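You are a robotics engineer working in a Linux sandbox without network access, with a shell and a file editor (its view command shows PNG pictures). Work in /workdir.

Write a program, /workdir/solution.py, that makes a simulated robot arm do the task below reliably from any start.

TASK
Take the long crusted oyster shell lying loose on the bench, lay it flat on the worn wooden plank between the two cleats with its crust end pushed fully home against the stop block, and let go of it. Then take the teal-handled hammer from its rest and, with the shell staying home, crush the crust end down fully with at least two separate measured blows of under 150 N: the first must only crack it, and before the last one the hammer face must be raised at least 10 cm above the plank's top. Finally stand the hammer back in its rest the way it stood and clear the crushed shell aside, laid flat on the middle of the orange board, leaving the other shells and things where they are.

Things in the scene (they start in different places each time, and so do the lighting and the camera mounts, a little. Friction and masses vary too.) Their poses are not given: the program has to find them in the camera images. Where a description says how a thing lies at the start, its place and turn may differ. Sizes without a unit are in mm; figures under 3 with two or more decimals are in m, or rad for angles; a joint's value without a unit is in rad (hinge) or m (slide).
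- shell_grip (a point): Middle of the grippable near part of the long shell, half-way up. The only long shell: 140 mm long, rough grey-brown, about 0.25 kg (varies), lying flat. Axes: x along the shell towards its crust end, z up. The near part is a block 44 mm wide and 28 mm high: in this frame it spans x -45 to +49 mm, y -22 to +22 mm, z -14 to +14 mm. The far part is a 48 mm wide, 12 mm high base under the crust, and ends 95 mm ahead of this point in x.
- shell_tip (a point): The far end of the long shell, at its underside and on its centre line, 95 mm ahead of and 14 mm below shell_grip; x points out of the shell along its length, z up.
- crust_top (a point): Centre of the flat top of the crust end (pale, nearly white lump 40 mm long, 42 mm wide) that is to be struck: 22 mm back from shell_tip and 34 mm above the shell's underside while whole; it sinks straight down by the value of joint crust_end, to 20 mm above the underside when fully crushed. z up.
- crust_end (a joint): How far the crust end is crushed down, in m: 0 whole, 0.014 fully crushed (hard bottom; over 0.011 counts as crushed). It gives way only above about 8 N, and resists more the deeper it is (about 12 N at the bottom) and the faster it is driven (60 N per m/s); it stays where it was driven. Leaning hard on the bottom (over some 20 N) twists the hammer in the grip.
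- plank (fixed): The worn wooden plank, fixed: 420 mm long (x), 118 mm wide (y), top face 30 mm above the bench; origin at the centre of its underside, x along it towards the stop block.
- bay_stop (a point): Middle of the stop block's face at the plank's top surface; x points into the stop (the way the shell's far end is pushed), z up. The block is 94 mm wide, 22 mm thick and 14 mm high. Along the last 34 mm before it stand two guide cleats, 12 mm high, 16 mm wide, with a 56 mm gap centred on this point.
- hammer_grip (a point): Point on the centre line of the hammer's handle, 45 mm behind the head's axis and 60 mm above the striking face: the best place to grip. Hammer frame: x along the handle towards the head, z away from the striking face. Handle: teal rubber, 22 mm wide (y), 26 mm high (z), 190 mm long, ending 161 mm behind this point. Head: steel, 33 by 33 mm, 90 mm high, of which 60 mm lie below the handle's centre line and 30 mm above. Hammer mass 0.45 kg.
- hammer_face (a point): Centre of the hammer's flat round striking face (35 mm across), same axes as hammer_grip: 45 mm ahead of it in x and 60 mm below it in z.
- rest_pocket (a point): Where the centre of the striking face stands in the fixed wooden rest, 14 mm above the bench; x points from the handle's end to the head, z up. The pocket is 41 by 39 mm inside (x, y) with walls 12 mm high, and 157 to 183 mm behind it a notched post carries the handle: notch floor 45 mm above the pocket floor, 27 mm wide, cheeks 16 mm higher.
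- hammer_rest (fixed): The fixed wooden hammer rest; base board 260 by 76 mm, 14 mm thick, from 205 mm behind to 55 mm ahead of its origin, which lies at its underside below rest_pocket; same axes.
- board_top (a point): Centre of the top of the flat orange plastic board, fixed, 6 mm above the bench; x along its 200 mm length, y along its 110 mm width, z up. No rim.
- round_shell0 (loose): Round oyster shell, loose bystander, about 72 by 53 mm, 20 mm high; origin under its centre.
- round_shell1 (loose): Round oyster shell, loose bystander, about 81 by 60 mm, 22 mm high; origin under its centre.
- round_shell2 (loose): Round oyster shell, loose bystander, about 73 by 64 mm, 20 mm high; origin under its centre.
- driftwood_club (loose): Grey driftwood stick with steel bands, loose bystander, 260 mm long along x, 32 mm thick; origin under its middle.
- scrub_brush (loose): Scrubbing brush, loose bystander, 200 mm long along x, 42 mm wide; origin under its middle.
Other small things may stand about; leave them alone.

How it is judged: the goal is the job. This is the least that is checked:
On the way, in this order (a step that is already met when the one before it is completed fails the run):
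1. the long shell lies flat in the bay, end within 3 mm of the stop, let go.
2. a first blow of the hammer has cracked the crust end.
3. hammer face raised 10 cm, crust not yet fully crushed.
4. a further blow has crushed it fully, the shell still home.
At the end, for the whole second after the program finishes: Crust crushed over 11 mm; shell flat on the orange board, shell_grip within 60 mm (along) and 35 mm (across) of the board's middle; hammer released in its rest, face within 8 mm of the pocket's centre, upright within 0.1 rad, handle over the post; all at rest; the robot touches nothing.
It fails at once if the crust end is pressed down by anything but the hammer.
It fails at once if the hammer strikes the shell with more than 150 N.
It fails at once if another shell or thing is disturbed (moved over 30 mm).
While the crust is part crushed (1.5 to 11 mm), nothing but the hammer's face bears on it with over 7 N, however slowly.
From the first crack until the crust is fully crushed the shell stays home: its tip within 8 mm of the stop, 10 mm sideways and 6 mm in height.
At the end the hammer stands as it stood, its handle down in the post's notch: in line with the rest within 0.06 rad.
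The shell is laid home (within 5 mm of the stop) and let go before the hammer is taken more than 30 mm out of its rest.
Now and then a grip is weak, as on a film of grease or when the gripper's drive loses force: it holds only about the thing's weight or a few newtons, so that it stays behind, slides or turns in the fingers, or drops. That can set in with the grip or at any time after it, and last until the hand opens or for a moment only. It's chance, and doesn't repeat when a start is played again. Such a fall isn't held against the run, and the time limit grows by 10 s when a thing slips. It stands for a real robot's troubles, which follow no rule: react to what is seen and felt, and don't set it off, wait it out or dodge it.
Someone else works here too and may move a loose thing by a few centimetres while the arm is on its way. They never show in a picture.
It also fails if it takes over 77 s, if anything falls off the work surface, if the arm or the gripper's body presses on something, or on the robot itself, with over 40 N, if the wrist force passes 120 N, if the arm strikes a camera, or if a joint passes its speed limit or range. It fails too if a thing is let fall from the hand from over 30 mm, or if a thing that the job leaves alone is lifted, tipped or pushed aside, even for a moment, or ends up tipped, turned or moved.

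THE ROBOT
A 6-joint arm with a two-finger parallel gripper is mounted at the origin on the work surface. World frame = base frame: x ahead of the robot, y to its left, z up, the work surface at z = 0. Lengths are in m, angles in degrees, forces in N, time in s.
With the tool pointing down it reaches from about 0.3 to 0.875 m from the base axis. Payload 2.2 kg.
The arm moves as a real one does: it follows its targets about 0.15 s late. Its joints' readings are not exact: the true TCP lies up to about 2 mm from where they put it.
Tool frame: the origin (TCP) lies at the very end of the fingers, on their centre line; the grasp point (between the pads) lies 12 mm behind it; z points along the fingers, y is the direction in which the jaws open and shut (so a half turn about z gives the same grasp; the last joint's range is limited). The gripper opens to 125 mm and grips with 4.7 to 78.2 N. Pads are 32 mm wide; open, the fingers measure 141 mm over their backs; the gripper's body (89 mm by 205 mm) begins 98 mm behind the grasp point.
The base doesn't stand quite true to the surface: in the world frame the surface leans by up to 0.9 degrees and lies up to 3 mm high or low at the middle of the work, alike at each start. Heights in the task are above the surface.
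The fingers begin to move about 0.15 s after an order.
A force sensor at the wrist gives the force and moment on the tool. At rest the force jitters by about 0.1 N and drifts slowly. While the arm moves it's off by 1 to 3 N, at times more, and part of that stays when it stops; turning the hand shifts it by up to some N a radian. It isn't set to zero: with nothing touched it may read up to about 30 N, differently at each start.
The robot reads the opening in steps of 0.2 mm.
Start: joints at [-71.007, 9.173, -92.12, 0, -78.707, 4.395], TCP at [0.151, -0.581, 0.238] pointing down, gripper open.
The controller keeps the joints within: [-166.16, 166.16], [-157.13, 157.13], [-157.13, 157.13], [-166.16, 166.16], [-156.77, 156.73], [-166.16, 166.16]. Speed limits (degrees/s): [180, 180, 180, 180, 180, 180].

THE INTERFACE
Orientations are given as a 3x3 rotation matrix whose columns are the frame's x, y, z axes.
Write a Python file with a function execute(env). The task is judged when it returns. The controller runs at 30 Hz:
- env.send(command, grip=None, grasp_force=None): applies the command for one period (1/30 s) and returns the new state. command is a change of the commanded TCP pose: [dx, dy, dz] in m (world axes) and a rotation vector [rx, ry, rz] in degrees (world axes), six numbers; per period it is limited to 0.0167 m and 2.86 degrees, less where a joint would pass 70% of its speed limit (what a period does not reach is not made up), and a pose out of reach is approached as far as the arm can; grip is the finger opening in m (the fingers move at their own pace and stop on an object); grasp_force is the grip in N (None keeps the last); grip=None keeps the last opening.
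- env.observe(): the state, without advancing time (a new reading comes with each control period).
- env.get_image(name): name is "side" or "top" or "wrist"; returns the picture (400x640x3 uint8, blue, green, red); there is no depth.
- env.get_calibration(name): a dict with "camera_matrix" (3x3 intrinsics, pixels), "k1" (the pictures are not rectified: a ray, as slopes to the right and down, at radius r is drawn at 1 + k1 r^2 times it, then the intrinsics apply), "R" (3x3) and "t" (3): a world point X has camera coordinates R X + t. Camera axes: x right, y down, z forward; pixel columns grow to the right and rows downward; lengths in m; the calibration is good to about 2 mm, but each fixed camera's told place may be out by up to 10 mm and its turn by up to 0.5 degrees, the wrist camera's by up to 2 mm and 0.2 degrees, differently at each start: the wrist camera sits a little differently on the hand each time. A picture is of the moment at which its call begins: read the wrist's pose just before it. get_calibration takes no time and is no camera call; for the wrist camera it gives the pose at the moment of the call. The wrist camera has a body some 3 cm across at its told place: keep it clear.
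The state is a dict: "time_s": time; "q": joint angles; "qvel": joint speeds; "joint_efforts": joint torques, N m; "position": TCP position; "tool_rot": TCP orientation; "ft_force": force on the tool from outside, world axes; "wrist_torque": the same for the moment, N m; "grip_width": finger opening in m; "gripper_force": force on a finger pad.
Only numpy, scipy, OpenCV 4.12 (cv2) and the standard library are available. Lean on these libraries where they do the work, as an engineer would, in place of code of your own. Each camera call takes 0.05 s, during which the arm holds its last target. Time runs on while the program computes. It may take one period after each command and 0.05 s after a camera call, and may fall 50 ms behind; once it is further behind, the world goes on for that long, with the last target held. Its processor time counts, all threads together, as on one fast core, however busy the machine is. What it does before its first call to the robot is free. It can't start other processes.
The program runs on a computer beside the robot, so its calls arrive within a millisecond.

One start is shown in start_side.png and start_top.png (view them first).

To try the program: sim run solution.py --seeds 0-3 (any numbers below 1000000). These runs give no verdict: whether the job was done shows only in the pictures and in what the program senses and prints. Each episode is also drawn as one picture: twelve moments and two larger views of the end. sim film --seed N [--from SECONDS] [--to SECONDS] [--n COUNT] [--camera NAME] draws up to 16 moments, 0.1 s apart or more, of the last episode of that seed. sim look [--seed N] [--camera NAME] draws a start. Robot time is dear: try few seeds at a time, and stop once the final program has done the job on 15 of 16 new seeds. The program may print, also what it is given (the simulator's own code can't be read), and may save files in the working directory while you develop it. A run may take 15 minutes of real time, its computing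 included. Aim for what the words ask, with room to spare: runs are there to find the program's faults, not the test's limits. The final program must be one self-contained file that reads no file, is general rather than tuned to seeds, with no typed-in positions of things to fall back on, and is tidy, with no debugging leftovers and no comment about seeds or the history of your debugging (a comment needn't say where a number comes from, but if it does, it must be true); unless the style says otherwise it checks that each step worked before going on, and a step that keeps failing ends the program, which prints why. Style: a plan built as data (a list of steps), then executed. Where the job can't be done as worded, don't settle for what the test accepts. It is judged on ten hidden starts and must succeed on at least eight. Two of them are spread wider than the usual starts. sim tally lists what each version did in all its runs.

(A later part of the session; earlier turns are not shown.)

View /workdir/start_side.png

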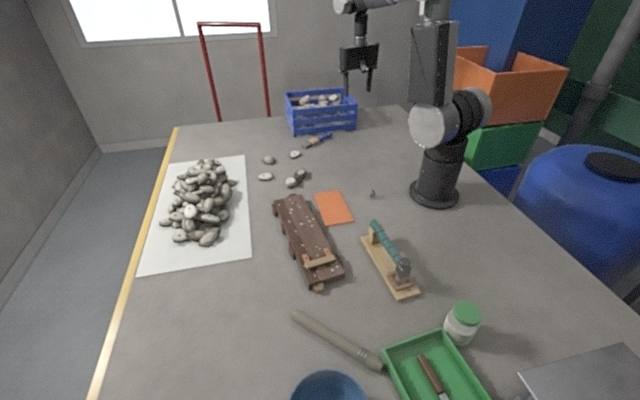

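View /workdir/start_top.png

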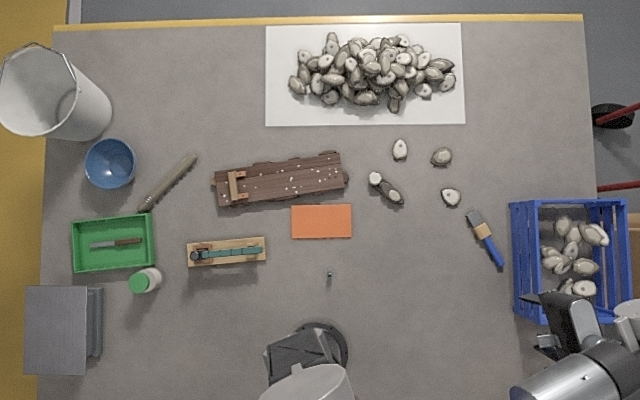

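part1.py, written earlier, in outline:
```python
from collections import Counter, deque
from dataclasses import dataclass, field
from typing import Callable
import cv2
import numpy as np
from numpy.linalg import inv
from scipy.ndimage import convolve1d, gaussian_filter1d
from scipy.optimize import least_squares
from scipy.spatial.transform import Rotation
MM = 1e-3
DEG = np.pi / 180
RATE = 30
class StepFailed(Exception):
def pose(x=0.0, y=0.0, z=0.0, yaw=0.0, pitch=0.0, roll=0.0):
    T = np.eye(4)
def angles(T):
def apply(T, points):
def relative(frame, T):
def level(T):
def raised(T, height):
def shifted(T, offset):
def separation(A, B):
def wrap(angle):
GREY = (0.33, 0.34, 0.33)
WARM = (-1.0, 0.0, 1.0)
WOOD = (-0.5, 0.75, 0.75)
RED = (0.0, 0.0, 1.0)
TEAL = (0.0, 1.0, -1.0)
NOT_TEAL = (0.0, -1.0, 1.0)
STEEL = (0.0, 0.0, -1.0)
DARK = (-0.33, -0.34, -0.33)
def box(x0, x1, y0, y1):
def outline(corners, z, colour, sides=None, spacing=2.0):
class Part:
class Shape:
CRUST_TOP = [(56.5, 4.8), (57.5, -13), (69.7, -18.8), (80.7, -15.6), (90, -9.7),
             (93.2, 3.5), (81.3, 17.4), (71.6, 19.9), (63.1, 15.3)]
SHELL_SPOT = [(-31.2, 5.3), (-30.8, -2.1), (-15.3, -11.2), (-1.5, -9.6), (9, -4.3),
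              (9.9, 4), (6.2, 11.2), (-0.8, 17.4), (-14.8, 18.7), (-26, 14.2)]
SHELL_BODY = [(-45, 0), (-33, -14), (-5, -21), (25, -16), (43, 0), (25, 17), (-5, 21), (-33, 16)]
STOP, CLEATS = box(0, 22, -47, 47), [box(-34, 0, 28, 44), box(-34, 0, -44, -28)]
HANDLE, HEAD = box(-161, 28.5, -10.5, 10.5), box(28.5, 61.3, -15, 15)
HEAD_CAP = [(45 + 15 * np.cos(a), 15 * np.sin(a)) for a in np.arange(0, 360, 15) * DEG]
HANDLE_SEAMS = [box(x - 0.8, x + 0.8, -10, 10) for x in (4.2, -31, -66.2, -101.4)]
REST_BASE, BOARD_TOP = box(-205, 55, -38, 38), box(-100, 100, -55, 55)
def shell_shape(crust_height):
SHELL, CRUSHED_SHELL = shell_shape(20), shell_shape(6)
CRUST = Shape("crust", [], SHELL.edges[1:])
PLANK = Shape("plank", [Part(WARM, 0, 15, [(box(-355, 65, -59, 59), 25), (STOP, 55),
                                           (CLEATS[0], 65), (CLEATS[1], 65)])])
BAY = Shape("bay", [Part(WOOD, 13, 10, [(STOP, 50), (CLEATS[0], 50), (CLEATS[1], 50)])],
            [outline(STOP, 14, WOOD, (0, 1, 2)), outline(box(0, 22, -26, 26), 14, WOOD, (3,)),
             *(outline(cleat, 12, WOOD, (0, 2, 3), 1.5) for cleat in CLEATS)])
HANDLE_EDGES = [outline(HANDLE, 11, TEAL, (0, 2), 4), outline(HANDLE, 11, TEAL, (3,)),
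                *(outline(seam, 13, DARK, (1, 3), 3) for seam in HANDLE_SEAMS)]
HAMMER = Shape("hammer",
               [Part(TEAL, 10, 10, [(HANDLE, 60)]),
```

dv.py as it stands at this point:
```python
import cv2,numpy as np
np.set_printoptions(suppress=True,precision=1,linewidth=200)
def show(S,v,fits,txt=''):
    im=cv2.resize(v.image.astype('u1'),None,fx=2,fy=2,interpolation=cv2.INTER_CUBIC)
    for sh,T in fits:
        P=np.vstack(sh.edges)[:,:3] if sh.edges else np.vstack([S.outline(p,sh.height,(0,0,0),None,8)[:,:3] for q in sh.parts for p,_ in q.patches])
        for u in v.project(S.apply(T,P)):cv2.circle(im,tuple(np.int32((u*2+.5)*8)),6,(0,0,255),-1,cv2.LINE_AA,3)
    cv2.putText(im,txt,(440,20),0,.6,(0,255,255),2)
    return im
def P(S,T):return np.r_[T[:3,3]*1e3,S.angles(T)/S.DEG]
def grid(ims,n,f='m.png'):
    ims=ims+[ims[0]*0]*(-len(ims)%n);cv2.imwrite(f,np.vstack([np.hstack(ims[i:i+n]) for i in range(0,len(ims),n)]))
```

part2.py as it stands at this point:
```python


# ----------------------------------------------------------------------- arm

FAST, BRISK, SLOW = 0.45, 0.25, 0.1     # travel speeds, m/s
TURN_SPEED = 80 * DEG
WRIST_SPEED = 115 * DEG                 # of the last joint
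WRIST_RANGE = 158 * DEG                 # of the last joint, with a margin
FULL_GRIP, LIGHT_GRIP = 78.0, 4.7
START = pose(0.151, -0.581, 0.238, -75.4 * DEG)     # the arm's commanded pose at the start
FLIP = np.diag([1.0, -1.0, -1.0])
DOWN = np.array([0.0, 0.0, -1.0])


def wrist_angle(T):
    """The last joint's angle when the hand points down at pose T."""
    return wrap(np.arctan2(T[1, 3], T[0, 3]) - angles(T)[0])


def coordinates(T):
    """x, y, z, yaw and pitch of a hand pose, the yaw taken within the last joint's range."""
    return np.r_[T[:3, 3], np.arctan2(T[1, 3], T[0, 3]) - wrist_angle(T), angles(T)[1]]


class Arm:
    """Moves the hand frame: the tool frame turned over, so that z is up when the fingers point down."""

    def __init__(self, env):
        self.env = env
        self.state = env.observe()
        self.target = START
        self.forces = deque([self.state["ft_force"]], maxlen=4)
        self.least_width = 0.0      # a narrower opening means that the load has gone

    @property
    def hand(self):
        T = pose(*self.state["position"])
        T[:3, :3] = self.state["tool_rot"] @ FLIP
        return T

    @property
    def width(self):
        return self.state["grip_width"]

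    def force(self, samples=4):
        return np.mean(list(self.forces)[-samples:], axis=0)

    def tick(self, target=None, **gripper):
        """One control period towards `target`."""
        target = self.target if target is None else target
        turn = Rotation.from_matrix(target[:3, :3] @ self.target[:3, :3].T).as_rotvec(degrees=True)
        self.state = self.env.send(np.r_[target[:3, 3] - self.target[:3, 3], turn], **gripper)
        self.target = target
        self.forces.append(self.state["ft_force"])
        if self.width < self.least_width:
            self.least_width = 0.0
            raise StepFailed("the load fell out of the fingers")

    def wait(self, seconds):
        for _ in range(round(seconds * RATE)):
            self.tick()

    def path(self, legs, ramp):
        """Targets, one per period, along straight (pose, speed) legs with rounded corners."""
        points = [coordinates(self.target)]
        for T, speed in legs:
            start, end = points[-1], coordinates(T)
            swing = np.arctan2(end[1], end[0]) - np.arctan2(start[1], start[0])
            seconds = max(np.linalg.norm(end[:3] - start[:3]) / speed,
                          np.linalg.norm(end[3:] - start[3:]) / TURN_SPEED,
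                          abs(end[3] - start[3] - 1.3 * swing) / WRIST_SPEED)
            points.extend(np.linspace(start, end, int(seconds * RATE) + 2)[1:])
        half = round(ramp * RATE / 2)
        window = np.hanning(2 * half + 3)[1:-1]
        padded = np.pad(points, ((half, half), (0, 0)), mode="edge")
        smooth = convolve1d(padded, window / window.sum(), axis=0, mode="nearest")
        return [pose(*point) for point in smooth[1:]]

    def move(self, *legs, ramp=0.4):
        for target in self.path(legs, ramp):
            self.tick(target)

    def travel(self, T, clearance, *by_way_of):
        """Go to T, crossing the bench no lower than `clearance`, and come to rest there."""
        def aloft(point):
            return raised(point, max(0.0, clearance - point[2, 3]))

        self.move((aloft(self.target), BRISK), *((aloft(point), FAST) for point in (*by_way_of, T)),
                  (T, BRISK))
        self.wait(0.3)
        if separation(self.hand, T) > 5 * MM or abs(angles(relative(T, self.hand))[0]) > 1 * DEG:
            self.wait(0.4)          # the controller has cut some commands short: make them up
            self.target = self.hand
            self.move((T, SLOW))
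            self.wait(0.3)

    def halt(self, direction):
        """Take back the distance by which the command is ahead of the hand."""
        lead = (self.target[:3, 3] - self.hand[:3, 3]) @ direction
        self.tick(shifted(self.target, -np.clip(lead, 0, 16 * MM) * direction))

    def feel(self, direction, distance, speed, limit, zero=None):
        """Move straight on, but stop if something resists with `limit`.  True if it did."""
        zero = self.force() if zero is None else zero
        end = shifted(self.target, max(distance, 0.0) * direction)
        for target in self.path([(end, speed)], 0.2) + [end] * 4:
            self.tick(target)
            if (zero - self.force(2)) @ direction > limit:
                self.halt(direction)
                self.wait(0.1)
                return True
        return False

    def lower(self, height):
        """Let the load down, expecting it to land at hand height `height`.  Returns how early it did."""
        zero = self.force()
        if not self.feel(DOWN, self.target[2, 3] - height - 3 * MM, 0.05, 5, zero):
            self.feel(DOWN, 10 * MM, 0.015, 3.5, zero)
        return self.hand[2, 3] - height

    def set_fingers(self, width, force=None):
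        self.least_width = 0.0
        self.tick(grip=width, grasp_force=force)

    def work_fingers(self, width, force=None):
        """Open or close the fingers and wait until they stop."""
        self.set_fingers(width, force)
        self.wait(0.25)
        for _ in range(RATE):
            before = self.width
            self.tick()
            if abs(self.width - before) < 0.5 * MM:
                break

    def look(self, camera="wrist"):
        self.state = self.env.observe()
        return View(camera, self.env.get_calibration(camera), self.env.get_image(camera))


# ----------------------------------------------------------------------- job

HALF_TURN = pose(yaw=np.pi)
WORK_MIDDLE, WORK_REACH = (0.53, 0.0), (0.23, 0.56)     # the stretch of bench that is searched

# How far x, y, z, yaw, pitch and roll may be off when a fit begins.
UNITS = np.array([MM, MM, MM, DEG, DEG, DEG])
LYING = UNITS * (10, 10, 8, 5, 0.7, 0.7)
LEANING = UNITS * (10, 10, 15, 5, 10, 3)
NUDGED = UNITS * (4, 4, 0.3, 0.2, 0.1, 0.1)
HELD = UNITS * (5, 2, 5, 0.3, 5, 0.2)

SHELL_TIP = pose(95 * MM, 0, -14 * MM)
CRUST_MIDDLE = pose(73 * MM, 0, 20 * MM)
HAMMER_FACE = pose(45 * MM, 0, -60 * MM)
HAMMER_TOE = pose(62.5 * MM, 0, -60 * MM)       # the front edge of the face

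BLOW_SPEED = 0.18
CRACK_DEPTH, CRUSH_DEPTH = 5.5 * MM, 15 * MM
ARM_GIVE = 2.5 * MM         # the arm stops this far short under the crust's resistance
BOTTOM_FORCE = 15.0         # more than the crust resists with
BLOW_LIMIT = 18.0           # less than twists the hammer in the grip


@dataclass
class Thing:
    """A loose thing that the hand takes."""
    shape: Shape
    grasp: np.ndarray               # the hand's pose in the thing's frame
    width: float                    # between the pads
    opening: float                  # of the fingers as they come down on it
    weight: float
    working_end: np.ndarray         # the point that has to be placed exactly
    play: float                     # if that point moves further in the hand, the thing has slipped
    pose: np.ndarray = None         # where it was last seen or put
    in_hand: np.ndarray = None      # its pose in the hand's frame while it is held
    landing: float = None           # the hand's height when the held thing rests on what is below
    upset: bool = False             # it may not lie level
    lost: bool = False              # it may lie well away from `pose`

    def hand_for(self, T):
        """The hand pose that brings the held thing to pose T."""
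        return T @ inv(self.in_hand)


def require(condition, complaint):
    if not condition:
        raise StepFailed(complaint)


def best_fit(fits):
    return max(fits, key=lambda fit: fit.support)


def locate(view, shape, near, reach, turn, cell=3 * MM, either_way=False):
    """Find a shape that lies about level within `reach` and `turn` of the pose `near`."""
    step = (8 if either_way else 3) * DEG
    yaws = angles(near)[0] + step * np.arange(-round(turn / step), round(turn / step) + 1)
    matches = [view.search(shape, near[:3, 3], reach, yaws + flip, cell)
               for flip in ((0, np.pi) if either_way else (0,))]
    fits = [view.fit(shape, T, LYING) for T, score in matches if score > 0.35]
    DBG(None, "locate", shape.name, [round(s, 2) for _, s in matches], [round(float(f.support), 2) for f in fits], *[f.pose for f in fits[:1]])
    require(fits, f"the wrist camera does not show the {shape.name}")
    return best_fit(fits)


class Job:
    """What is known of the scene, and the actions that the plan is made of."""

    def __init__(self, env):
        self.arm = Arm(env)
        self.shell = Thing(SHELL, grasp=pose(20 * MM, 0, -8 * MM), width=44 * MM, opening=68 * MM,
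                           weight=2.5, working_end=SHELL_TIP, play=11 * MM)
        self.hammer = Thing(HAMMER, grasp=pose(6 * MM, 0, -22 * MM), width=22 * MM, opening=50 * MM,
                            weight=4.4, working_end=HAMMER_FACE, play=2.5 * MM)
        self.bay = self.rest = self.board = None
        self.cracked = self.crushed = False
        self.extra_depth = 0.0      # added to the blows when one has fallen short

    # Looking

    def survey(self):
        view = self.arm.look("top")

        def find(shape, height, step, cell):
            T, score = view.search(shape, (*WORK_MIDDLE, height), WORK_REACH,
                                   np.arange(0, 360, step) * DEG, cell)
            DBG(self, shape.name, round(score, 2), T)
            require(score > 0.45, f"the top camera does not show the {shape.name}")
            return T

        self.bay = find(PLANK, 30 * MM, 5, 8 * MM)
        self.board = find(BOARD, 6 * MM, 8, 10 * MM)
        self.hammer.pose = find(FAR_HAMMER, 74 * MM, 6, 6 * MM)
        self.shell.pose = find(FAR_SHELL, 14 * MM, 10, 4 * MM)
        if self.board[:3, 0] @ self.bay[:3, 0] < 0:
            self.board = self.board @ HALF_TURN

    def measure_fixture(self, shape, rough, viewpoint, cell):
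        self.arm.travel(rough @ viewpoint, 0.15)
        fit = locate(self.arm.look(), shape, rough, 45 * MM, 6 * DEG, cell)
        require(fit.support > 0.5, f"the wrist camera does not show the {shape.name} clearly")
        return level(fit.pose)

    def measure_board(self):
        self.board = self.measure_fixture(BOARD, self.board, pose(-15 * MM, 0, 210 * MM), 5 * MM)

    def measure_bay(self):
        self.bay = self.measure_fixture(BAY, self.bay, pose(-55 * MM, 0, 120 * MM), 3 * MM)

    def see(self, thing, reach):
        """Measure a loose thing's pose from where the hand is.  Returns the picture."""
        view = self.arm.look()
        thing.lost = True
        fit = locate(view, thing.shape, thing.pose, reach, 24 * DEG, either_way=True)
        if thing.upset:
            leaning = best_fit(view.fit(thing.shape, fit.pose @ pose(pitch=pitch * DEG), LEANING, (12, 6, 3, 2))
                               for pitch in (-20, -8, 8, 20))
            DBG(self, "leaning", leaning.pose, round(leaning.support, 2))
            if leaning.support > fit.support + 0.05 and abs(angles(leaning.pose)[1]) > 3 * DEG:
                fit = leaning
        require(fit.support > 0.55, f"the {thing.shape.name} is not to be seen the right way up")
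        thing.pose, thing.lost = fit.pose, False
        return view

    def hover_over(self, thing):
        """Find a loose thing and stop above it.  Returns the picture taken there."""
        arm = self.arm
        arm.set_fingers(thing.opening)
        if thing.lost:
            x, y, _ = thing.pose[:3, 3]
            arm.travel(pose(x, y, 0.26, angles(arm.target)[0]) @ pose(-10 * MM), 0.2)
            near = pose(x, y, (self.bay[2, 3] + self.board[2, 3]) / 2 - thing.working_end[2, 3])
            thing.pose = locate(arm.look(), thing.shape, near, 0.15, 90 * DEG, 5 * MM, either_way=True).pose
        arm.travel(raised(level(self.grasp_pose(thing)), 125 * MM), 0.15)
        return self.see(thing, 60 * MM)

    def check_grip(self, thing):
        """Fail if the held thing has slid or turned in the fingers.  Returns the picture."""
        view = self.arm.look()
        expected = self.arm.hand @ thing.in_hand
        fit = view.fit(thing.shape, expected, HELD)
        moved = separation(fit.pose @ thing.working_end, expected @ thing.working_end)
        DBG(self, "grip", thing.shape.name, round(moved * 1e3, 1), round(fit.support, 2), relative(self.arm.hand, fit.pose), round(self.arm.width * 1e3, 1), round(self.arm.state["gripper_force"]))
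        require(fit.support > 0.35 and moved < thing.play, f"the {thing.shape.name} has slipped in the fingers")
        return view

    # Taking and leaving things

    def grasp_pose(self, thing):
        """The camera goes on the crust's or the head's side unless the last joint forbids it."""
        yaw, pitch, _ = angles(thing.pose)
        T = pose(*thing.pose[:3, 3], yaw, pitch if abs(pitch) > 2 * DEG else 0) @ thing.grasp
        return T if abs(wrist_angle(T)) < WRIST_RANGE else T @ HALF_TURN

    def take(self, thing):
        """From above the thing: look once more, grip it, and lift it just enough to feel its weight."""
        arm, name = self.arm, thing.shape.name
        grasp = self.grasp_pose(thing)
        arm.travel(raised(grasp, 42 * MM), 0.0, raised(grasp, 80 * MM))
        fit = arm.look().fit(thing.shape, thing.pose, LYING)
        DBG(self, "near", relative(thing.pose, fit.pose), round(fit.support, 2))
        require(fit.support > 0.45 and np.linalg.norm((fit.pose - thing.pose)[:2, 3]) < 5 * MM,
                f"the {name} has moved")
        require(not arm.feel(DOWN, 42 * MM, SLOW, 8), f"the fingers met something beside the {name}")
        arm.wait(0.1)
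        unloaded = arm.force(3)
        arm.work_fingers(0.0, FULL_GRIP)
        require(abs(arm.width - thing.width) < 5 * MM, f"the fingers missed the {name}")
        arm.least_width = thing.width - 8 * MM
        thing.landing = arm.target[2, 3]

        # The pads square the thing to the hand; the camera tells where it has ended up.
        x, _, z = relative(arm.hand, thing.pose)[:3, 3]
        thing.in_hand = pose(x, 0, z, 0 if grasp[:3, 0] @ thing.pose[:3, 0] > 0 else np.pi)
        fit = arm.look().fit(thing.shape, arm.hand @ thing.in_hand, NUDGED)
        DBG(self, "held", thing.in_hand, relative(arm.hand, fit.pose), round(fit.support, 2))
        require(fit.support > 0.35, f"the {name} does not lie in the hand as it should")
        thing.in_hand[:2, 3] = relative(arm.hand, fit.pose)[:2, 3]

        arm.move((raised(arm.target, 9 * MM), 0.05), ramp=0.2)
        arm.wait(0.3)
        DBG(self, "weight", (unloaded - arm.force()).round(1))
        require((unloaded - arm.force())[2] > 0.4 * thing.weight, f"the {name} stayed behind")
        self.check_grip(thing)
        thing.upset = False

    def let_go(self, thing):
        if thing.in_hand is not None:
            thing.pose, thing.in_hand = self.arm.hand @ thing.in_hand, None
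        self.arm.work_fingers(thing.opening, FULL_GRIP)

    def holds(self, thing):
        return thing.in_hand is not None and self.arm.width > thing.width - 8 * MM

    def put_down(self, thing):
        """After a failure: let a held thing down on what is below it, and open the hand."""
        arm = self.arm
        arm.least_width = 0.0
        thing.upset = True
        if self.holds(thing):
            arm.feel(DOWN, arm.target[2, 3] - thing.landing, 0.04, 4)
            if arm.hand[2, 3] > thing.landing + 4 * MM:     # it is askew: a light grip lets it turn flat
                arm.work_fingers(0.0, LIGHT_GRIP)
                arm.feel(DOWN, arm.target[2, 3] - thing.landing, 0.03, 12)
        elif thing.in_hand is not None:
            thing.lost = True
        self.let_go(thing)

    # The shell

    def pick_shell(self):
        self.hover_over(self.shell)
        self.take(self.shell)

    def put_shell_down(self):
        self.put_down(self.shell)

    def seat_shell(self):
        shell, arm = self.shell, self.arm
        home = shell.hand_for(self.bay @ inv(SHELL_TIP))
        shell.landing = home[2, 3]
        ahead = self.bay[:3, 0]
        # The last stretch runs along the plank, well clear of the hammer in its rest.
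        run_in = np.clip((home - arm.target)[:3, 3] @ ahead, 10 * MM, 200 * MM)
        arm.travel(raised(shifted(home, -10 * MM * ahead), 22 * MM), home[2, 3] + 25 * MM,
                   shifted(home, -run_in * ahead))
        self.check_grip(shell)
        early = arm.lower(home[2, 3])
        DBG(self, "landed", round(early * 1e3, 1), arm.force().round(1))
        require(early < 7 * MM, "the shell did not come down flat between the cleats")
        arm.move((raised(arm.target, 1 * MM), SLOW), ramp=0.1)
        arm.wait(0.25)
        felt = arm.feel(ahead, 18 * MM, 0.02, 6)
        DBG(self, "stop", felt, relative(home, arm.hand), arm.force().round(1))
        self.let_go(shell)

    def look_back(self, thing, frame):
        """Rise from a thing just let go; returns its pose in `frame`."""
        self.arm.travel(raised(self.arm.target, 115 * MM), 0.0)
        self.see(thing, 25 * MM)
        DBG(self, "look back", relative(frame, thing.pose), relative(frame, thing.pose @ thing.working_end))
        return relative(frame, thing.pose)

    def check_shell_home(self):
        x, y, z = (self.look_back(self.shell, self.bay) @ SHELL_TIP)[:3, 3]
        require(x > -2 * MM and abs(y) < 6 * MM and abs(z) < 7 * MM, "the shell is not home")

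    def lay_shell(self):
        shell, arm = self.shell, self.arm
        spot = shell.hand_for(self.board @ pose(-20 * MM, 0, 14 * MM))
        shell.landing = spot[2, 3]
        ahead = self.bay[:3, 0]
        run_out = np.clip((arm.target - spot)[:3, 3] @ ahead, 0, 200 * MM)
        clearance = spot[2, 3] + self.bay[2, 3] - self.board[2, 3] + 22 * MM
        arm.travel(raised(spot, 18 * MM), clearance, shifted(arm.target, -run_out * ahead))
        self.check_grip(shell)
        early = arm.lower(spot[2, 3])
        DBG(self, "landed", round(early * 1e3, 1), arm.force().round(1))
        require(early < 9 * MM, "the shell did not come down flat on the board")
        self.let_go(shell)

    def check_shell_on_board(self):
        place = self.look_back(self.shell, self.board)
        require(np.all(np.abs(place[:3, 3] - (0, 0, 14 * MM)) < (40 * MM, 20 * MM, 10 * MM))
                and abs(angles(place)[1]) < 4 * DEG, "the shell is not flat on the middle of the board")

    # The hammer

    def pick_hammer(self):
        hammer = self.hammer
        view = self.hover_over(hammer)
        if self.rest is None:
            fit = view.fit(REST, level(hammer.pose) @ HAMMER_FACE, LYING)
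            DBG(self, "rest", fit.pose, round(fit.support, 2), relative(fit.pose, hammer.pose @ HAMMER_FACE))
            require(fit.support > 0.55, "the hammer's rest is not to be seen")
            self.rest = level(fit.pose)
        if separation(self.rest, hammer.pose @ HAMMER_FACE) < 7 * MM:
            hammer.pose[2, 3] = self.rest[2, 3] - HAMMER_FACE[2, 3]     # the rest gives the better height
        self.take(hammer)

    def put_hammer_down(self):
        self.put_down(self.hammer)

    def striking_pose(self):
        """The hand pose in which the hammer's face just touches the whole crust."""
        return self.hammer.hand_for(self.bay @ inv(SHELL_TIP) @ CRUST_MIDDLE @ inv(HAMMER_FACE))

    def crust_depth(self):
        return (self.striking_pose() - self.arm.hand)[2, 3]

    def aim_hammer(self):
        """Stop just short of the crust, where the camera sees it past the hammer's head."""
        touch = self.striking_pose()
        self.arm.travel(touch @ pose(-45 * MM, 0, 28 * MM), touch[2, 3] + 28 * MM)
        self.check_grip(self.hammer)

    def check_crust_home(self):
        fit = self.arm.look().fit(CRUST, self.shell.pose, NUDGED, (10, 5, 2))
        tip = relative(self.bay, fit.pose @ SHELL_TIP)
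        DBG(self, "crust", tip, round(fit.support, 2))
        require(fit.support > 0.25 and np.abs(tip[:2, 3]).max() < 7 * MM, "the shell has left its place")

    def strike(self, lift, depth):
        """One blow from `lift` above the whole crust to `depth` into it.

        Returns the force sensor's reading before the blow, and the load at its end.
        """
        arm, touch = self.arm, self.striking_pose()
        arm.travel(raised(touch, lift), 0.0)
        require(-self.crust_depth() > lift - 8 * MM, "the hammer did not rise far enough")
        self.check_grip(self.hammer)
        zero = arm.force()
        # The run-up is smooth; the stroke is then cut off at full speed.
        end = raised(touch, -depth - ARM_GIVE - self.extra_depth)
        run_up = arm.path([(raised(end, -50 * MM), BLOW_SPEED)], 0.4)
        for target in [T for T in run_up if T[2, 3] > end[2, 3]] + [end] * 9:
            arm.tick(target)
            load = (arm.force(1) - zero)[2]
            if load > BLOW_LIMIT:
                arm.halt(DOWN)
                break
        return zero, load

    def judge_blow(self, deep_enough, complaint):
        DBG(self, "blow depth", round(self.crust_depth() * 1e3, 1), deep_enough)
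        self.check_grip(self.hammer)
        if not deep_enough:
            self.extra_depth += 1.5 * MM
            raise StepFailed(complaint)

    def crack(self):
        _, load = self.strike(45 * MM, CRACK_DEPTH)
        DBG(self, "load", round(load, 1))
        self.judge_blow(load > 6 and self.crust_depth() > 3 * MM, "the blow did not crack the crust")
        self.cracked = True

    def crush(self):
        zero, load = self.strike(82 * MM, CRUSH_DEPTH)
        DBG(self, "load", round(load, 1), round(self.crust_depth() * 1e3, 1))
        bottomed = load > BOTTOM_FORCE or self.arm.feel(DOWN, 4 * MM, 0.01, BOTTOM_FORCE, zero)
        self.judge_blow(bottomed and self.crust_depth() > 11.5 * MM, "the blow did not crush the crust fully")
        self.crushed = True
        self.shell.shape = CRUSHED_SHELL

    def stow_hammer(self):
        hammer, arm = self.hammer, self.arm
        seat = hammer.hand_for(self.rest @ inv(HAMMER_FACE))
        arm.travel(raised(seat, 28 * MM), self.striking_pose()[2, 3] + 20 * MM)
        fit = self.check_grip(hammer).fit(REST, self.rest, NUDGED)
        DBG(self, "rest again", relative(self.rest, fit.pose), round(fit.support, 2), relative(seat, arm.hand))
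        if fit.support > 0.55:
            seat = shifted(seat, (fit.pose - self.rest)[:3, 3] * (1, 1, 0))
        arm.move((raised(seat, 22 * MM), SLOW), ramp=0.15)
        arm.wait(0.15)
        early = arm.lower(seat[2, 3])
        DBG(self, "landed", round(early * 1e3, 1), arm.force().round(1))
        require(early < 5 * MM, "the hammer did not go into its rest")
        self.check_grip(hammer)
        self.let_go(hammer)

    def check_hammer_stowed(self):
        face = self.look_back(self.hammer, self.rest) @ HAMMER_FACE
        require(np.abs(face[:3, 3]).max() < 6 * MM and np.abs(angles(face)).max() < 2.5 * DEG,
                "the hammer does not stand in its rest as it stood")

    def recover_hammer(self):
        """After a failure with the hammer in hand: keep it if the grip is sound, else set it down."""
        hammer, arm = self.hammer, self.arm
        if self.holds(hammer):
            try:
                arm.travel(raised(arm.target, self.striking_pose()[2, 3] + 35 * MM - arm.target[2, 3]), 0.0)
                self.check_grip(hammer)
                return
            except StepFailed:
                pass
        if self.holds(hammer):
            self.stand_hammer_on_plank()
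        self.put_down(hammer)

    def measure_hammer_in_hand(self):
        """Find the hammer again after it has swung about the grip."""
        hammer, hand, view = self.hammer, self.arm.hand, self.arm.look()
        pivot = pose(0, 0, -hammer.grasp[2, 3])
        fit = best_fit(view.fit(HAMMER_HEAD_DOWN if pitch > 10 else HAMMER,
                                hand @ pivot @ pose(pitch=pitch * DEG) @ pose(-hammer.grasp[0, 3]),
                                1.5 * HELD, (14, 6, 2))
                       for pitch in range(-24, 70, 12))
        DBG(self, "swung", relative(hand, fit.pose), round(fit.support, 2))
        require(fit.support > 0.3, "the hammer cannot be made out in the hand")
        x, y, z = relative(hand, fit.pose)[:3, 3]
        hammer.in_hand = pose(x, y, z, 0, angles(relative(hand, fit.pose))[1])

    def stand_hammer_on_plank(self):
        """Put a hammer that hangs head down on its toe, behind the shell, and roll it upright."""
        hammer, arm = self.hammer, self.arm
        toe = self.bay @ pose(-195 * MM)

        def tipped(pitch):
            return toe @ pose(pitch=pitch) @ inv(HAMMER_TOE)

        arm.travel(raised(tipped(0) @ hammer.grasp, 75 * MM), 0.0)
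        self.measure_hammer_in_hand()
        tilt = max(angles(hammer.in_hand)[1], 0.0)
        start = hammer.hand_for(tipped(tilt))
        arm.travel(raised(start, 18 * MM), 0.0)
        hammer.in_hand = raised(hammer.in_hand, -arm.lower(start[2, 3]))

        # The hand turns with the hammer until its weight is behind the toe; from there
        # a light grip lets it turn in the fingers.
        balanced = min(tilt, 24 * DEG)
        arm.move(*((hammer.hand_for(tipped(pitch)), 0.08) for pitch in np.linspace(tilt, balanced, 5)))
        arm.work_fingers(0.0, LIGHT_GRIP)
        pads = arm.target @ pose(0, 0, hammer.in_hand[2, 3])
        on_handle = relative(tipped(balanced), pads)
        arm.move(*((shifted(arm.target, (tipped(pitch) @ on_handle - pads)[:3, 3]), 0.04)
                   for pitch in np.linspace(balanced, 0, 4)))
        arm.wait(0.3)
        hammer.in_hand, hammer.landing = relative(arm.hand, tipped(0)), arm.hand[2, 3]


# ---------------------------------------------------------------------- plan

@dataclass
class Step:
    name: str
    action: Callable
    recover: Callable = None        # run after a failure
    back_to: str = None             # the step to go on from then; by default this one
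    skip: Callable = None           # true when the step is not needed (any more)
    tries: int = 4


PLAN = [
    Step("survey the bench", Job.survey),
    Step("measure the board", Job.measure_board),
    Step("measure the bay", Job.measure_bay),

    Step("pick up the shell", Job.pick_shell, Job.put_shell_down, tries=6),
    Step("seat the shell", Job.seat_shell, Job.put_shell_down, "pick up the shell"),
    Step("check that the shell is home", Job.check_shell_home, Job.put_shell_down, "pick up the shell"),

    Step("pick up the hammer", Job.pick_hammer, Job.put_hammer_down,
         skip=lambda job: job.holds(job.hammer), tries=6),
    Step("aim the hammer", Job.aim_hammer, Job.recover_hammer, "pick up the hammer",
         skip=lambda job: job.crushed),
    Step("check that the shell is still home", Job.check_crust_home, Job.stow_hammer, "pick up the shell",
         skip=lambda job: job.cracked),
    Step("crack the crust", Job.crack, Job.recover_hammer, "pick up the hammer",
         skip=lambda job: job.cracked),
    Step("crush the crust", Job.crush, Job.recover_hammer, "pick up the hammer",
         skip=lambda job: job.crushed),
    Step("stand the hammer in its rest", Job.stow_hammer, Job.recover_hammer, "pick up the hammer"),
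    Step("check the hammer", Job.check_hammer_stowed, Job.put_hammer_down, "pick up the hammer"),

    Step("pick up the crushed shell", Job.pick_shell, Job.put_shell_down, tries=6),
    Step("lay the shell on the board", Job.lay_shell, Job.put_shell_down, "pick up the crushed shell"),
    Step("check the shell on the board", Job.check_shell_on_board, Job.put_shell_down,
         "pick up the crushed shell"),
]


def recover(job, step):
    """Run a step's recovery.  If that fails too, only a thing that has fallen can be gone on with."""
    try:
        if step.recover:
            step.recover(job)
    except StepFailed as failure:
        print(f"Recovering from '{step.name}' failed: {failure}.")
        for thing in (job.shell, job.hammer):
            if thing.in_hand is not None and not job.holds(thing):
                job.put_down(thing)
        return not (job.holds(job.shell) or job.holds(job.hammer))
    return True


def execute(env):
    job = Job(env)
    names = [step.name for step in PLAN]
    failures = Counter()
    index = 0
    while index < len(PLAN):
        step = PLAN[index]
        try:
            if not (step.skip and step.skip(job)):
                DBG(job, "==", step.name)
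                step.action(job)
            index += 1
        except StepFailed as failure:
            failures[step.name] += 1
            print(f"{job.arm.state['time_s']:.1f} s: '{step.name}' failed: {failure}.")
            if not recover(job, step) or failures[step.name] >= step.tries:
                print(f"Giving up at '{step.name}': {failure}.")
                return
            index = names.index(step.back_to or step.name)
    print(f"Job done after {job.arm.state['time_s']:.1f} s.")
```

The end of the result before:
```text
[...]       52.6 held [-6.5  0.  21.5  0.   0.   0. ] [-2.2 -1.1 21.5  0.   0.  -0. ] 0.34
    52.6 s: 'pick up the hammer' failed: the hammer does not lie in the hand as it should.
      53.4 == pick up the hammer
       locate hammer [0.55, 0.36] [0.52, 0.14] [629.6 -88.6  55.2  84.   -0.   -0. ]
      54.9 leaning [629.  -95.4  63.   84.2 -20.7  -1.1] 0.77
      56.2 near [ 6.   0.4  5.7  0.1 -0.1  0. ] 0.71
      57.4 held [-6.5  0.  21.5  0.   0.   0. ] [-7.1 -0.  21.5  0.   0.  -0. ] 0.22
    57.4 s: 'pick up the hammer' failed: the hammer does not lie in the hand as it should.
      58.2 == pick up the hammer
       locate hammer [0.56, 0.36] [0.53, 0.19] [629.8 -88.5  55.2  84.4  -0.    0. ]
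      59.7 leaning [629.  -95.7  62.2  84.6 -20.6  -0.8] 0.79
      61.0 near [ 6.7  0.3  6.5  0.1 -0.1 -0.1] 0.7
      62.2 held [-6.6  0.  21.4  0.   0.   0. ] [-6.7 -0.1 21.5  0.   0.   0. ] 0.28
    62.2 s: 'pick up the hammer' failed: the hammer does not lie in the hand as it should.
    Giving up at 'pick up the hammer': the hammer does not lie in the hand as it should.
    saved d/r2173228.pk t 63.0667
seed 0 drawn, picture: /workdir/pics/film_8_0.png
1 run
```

```bash
cd /workdir; sim film --seed 0 --from 26 --to 35 --n 16 --camera side; cat > t7.py <<'E'
import pickle,numpy as np,part1 as S,time
from part1 import *
from dv import *
FLIP=np.diag([1.,-1,-1])
def H(st):
    T=pose(*st['position']);T[:3,:3]=st['tool_rot']@FLIP;return T
L,I=pickle.load(open('d/r2173228.pk','rb'));ims=[]
for n,c,im,st in I:
    t=st['time_s']
    if 25<t<42.5:
        v=View(n,c,im);F=[]
        if 33<t<35:F=[(HAMMER,pose(.6272,-.0937,.0684,82.5*DEG,-22.1*DEG))]
        if 39<t<40:F=[(HAMMER,pose(.6272,-.0952,.0625,82.9*DEG,-20.6*DEG))]
        ims.append(show(S,v,F,str(round(t,1)))[:,420:860])
grid(ims[:8],4)
for c,k,st in L[::6]:
    if 28<st['time_s']<34:print(round(st['time_s'],1),P(S,H(st)),st['ft_force'],st['gripper_force'])
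E
python3 t7.py; ls -t pics | head -2
```

View /workdir/m.png

```text
picture: /workdir/pics/part_0_0.png
28.2 [633.6 -50.6 144.5  81.7  -0.   -0. ] [ -1.8  -5.1 -16.9] 4.699850007891655
28.4 [635.4 -45.1 141.4  81.4   0.   -0.2] [ -1.9  -9.3 -15.1] 4.701320752501488
28.6 [638.5  -9.1 123.2  81.7  -0.1   0.1] [ -1.6  -3.9 -19.4] 4.700022786855698
28.8 [640.2   3.3 117.4  81.8  -0.    0.1] [ -1.3  -4.9 -17. ] 4.699967801570892
29.0 [640.4   3.1 117.4  81.6  -0.    0. ] [ -1.4  -5.1 -16.9] 4.69984196126461
29.2 [641.    3.1 117.1  81.6  -0.   -0. ] [ -1.9  -5.5 -16.6] 4.699605479836464
29.4 [641.6   3.  110.6  81.6  -0.   -0.1] [ -2.   -4.9 -17. ] 4.699929356575012
29.6 [641.1   2.9 106.9  81.6   0.    0. ] [-3.6 -4.4 -7.2] 4.70027144998312
29.8 [641.    2.9 107.1  81.7  -0.   -0. ] [ -3.   -5.3 -11.2] 4.700122699141502
30.0 [640.3  -0.8 107.4  82.1  -3.4   0. ] [ -2.2  -7.1 -10.6] 4.699037075042725
30.2 [638.5 -13.6 106.7  81.9 -13.    0. ] [-4.5 -6.9 -2.5] 4.702211134135723
30.4 [636.6 -28.1 102.   81.4 -20.7   0. ] [-3.2 -8.  -7.2] 4.711337015032768
30.6 [636.6 -29.5 101.3  81.6 -22.6  -0.1] [-3.3 -7.4 -8.7] 4.711133076701799
30.8 [636.7 -28.3 101.5  81.7 -22.8  -0.2] [-3.6 -6.7 -9.1] 4.709828803631666
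31.0 [636.7 -28.2 101.6  81.7 -22.8  -0.2] [-3.6 -6.8 -8.7] 4.71034232280553
31.2 [636.5 -29.5 101.   81.8 -22.9  -0.2] [-3.8 -5.5 -6.9] 4.717452116133245
31.4 [635.4 -35.4  97.7  81.8 -22.9  -0.1] [-4.1 -6.7 -7.7] 4.711117520928383
31.6 [634.2 -41.6  93.7  81.8 -22.9  -0.1] [-3.6 -7.4 -8.6] 4.704530015587807
31.8 [633.3 -47.6  89.   81.7 -22.9  -0.1] [-3.2 -7.5 -9.6] 4.702833071351051
32.0 [632.4 -53.1  83.9  81.7 -22.8  -0.1] [ -3.4  -8.4 -10.2] 4.701255708932877
32.2 [631.9 -56.3  80.2  81.7 -22.8  -0. ] [ -3.7  -9.4 -10.1] 4.700767770409584
32.4 [631.9 -56.6  79.8  81.7 -22.8  -0. ] [-3.7 -9.  -9.9] 4.700367674231529
32.6 [631.9 -56.6  79.8  81.7 -22.8  -0. ] [ -3.8  -9.2 -10. ] 4.7006260603666306
32.8 [631.9 -56.6  79.8  81.7 -22.8  -0. ] [ -3.9  -9.2 -10. ] 4.700472503900528
33.0 [631.9 -56.6  79.8  81.7 -22.8  -0. ] [ -3.6  -9.2 -10.3] 77.99962520599365
33.2 [632.6 -55.1  79.3  81.6 -23.1  -0. ] [ -0.6  -5.3 -14.6] 0.0
33.4 [632.6 -54.8  79.3  81.6 -23.1  -0. ] [ -1.6  -4.6 -14.8] 0.0
33.6 [630.8 -54.1  83.8  81.5 -23.1   0.3] [ -1.2  -4.5 -16.8] 0.0
33.8 [632.4 -56.7 118.9  81.4 -22.6   0. ] [  0.4  -6.5 -14.2] 0.0
34.0 [632.8 -58.7 158.6  81.3 -16.4   0. ] [ -1.4  -7.1 -12.9] 0.0
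part_0_0.png
film_8_0.png
```

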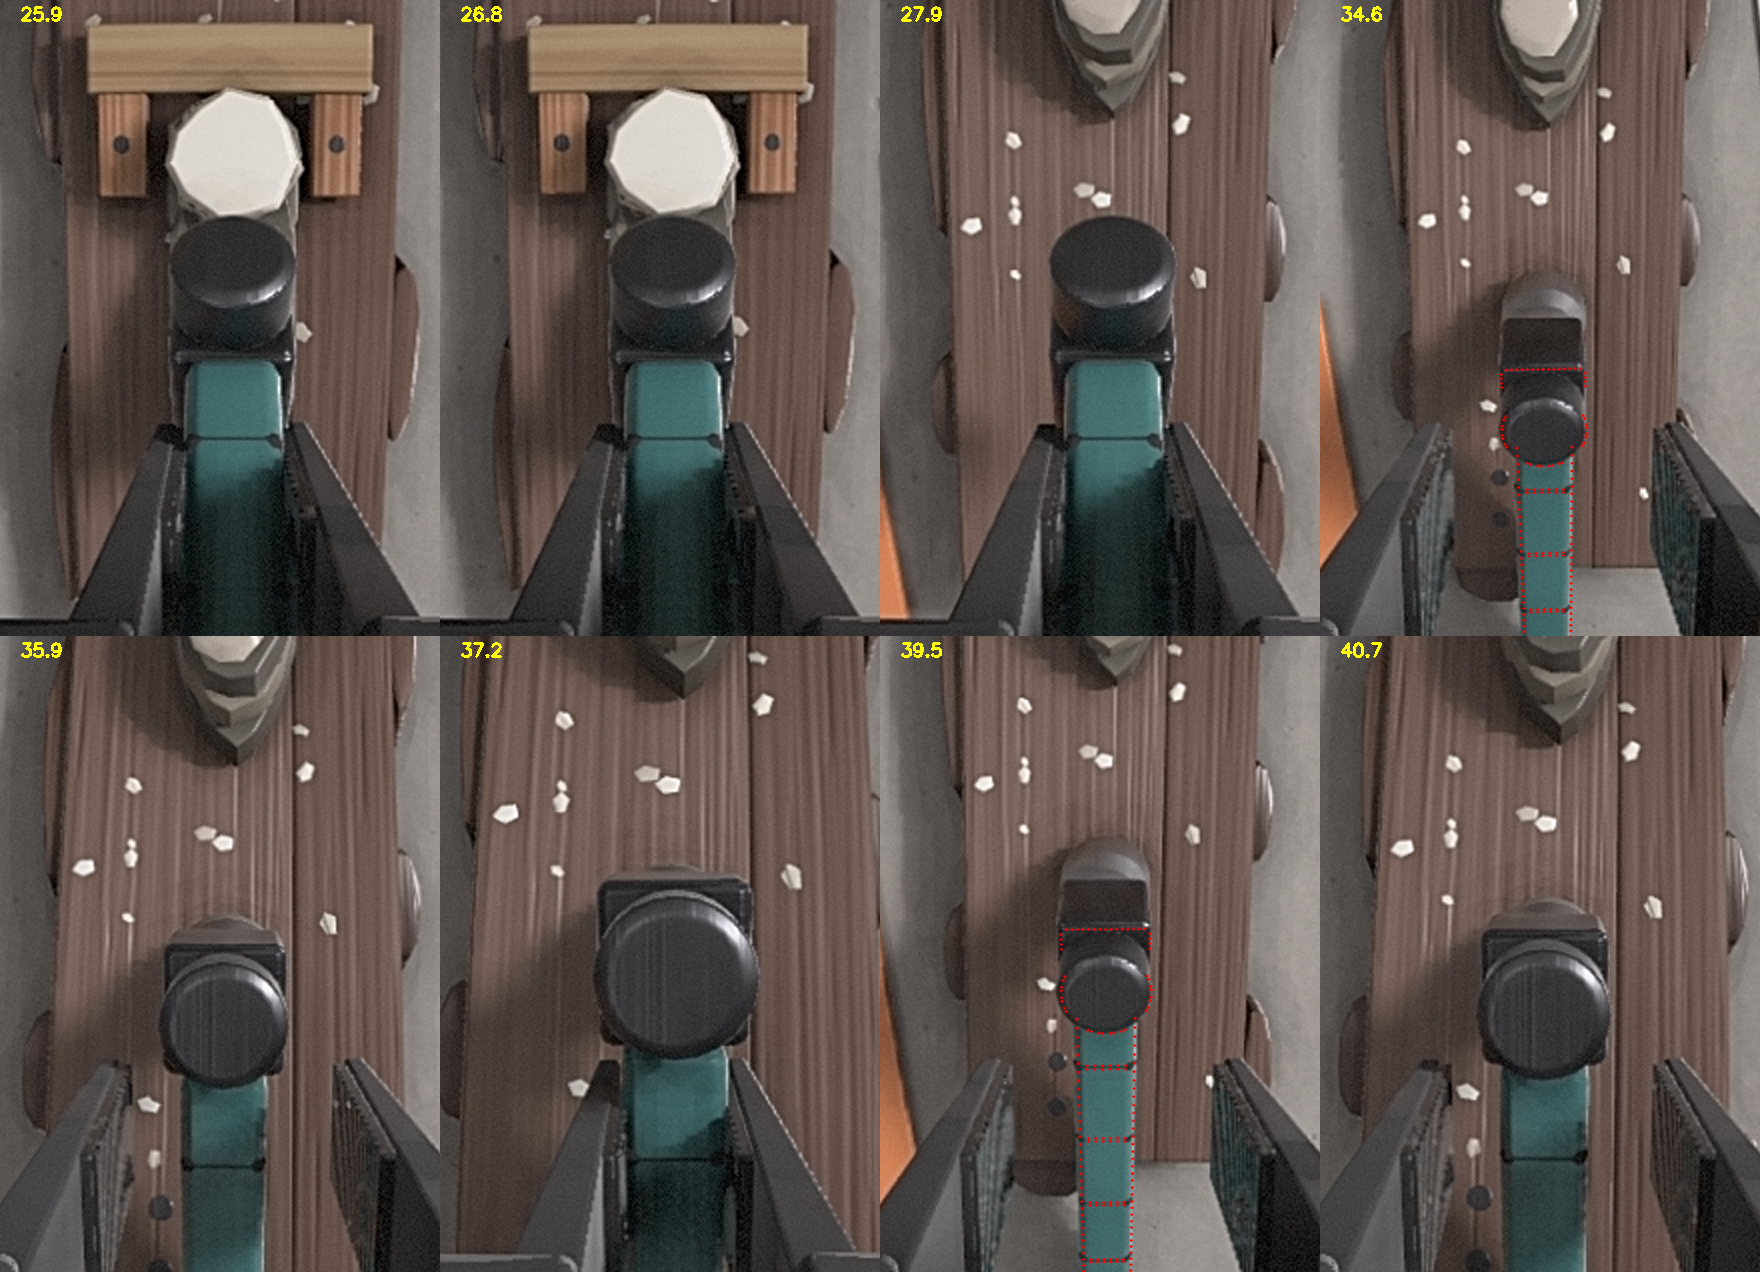

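```bash
cd /workdir; python3 - <<'E'
s=open('part2.py').read()
def rep(a,b):
    global s
    assert s.count(a)==1,a
    s=s.replace(a,b)
rep("""                               for pitch in (-20, -8, 8, 20))
""","""                               for pitch in (-20, -8, 8, 20))
            leaning = view.fit(thing.shape, leaning.pose, LEANING)
""")
rep("""        require(fit.support > 0.45 and np.linalg.norm((fit.pose - thing.pose)[:2, 3]) < 5 * MM,
                f"the {name} has moved")
""","""        require(fit.support > 0.45 and np.linalg.norm((fit.pose - thing.pose)[:2, 3]) < 6 * MM,
                f"the {name} has moved")
        if thing.upset:
            thing.pose = fit.pose
            grasp = self.grasp_pose(thing)
            arm.travel(raised(grasp, 42 * MM), 0.0)
""")
rep("""        fit = arm.look().fit(thing.shape, arm.hand @ thing.in_hand, NUDGED)
""","""        fit = arm.look().fit(thing.shape, arm.hand @ thing.in_hand, HELD if thing.upset else NUDGED)
""")
rep("""        thing.in_hand[:2, 3] = relative(arm.hand, fit.pose)[:2, 3]
""","""        thing.in_hand = relative(arm.hand, fit.pose)
""")
rep("self.arm.work_fingers(thing.opening, FULL_GRIP)","self.arm.work_fingers(thing.opening)")
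rep("play=2.5 * MM","play=3.5 * MM")
rep('''        """Fail if the held thing has slid or turned in the fingers.  Returns the picture."""''','''        """Fail if the held thing has slid or turned in the fingers.

        Returns the picture, and how far off the working end is seen to be.
        """''')
rep("""        moved = separation(fit.pose @ thing.working_end, expected @ thing.working_end)
        DBG(self, "grip", thing.shape.name, round(moved * 1e3, 1),""","""        offset = ((fit.pose - expected) @ thing.working_end)[:3, 3]
        DBG(self, "grip", thing.shape.name, offset * 1e3,""")
rep("""        require(fit.support > 0.35 and moved < thing.play, f"the {thing.shape.name} has slipped in the fingers")
        return view
""","""        require(fit.support > 0.35 and np.linalg.norm(offset) < thing.play,
                f"the {thing.shape.name} has slipped in the fingers")
        return view, offset
""")
rep("""        fit = self.check_grip(hammer).fit(REST, self.rest, NUDGED)
""","""        view, offset = self.check_grip(hammer)
        fit = view.fit(REST, self.rest, NUDGED)
""")
rep("""            seat = shifted(seat, (fit.pose - self.rest)[:3, 3] * (1, 1, 0))
""","""            offset -= (fit.pose - self.rest)[:3, 3]
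        seat = shifted(seat, -offset * (1, 1, 0))
""")
rep("""        shell.landing = home[2, 3]
""","""        if shell.in_hand[0, 0] < 0:
            # The bay was measured with the hand the other way round, so the camera's
            # sideways error, which shows as the shell's offset in the hand, changes sign.
            home = home @ pose(y=2 * shell.in_hand[1, 3])
        shell.landing = home[2, 3]
""")
rep("""        self.arm.travel(raised(self.arm.target, 115 * MM), 0.0)
""","""        viewpoint = raised(level(self.grasp_pose(thing)), 115 * MM)
        self.arm.travel(viewpoint, viewpoint[2, 3])
""")
open('part2.py','w').write(s)
E
cat >> inj.py <<'E'

_tick=Arm.tick
_st={'n':0,'armed':False,'done':0}
_seat=Job.seat_shell
def _seat2(job):
    _st['done']+=1
    if _st['done']==1:_st.update(armed=True,n=0)
    _seat(job)
def _tick2(arm,target=None,**g):
    if _st['armed']:
        _st['n']+=1
        if _st['n']==DROP_AT:g=dict(grip=.056)
        if _st['n']==DROP_AT+6:g=dict(grip=0.);_st['armed']=False
    _tick(arm,target,**g)
Arm.tick=_tick2
DROP_AT=20
for _s in PLAN:
    if _s.action is _seat:_s.action=_seat2
E
cat part1.py part2.py dbg.py inj.py rec.py > dev.py; sim run dev.py --seeds 5
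```

```text
seed 5: ran (45.35 s, 0.43 s of it while the program computed)
  peaks (forces smoothed over 0.04 s; joint_speed as a share of its limit): {'wrist_N': 20.17, 'joint_speed': 0.41}
  printed:
      0.0 == survey the bench
      0.0 plank 0.81 [654.6 176.4  30.   85.    0.    0. ]
      0.0 orange board 0.88 [ 470. -130.    6.   80.    0.    0.]
      0.0 hammer 0.71 [373.4 327.2  74.   84.    0.    0. ]
      0.0 long shell 0.88 [ 407.2 -295.8   14.  -150.     0.     0. ]
      0.0 == measure the board
       locate orange board [0.94] [0.98] [ 468.4 -128.9    0.8   83.7   -0.    -0.1]
      3.0 == measure the bay
       locate bay [0.8] [0.98] [655.8 174.1  29.6  86.1   0.    0.1]
      4.6 == pick up the shell
       locate long shell [0.86, 0.73] [0.85, 0.43] [ 405.4 -300.     9.4 -147.4   -0.    -0. ]
      9.5 near [-0.  -0.1  0.2  0.1 -0.1 -0. ] 0.79
      10.8 held [-19.6   0.    7.2   0.    0.    0. ] [-19.6  -0.1   7.2   0.1  -0.   -0. ] 0.49
      11.5 weight [ 0.1 -0.1  3.2]
      11.5 grip long shell [-1.5 -1.   4.8] 0.6 [-18.2  -0.2   9.2   0.2  -1.7   0. ] 43.7 78
      11.5 == seat the shell
    12.7 s: 'seat the shell' failed: the load fell out of the fingers.
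      13.2 == pick up the shell
       locate long shell [0.78, 0.86] [0.44, 0.85] [ 392.8 -325.2   21.8   56.4    0.    -0. ]
       locate long shell [0.89, 0.76] [0.87, 0.41] [ 428.3 -273.7   15.5 -123.7    0.1    0. ]
      15.9 leaning [ 428.6 -273.4   14.8 -123.7    1.7    0.2] 0.9
      17.1 near [-0.3 -0.  -0.5 -0.   0.2  0. ] 0.78
      19.1 held [-19.5   0.    7.2   0.    0.    0. ] [-20.3   0.1   5.8   0.2   2.   -0. ] 0.71
      19.9 weight [-0.2 -0.1  3.2]
      19.9 grip long shell [ 0.4  0.3 -1.2] 0.7 [-20.5   0.    5.8   0.3   2.8  -0. ] 43.7 77
      19.9 == seat the shell
      23.9 grip long shell [0.7 2.  6.1] 0.74 [-18.6  -0.3   8.5   0.1   0.   -0. ] 43.7 77
      24.6 landed 13.2 [  0.4 -16.    9.4]
    24.6 s: 'seat the shell' failed: the shell did not come down flat between the cleats.
      26.6 == pick up the shell
       locate long shell [0.91, 0.78] [0.87, 0.35] [650.2  68.9  43.8  86.2  -0.1  -0. ]
      27.8 leaning [650.3  69.3  44.4  86.1  -1.   -0.3] 0.86
      28.9 near [ 0.1  0.  -0.4  0.   0.1 -0. ] 0.78
      31.0 held [-20.4   0.    7.3   0.    0.    0. ] [-17.2   0.   12.    0.2  -2.9  -0. ] 0.58
      31.7 weight [0.3 0.5 3.8]
      31.7 grip long shell [0.1 0.5 1.7] 0.65 [-16.9  -0.2  12.6   0.3  -3.6  -0. ] 43.7 78
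      31.7 == seat the shell
      32.7 grip long shell [-0.   0.3  1. ] 0.66 [-17.   -0.1  12.3   0.3  -3.3  -0. ] 43.7 78
      33.4 landed 8.5 [  1.7 -14.4   7.4]
    33.4 s: 'seat the shell' failed: the shell did not come down flat between the cleats.
      35.2 == pick up the shell
       locate long shell [0.9, 0.77] [0.89, 0.36] [650.9  66.8  43.8  86.2  -0.1  -0. ]
      36.6 leaning [651.   67.1  44.1  86.1  -0.8  -0.3] 0.9
      37.7 near [ 0.1  0.1 -0.6  0.1  0.1 -0. ] 0.85
      39.8 held [-20.2   0.    7.2   0.    0.    0. ] [-17.   -0.   12.2   0.2  -3.   -0. ] 0.62
      40.5 weight [ 0.4 -0.   3.4]
      40.5 grip long shell [-0.   0.4  1.3] 0.67 [-16.7  -0.1  12.7   0.3  -3.5  -0. ] 43.7 78
      40.5 == seat the shell
      41.5 grip long shell [-0.1  0.2  0.8] 0.65 [-16.8  -0.1  12.3   0.3  -3.5  -0. ] 43.7 78
      42.2 landed 8.7 [  1.2 -14.5   6.3]
    42.2 s: 'seat the shell' failed: the shell did not come down flat between the cleats.
    Giving up at 'seat the shell': the shell did not come down flat between the cleats.
    saved d/r2175634.pk t 44.05
seed 5 drawn, picture: /workdir/pics/film_9_5.png
1 run
```

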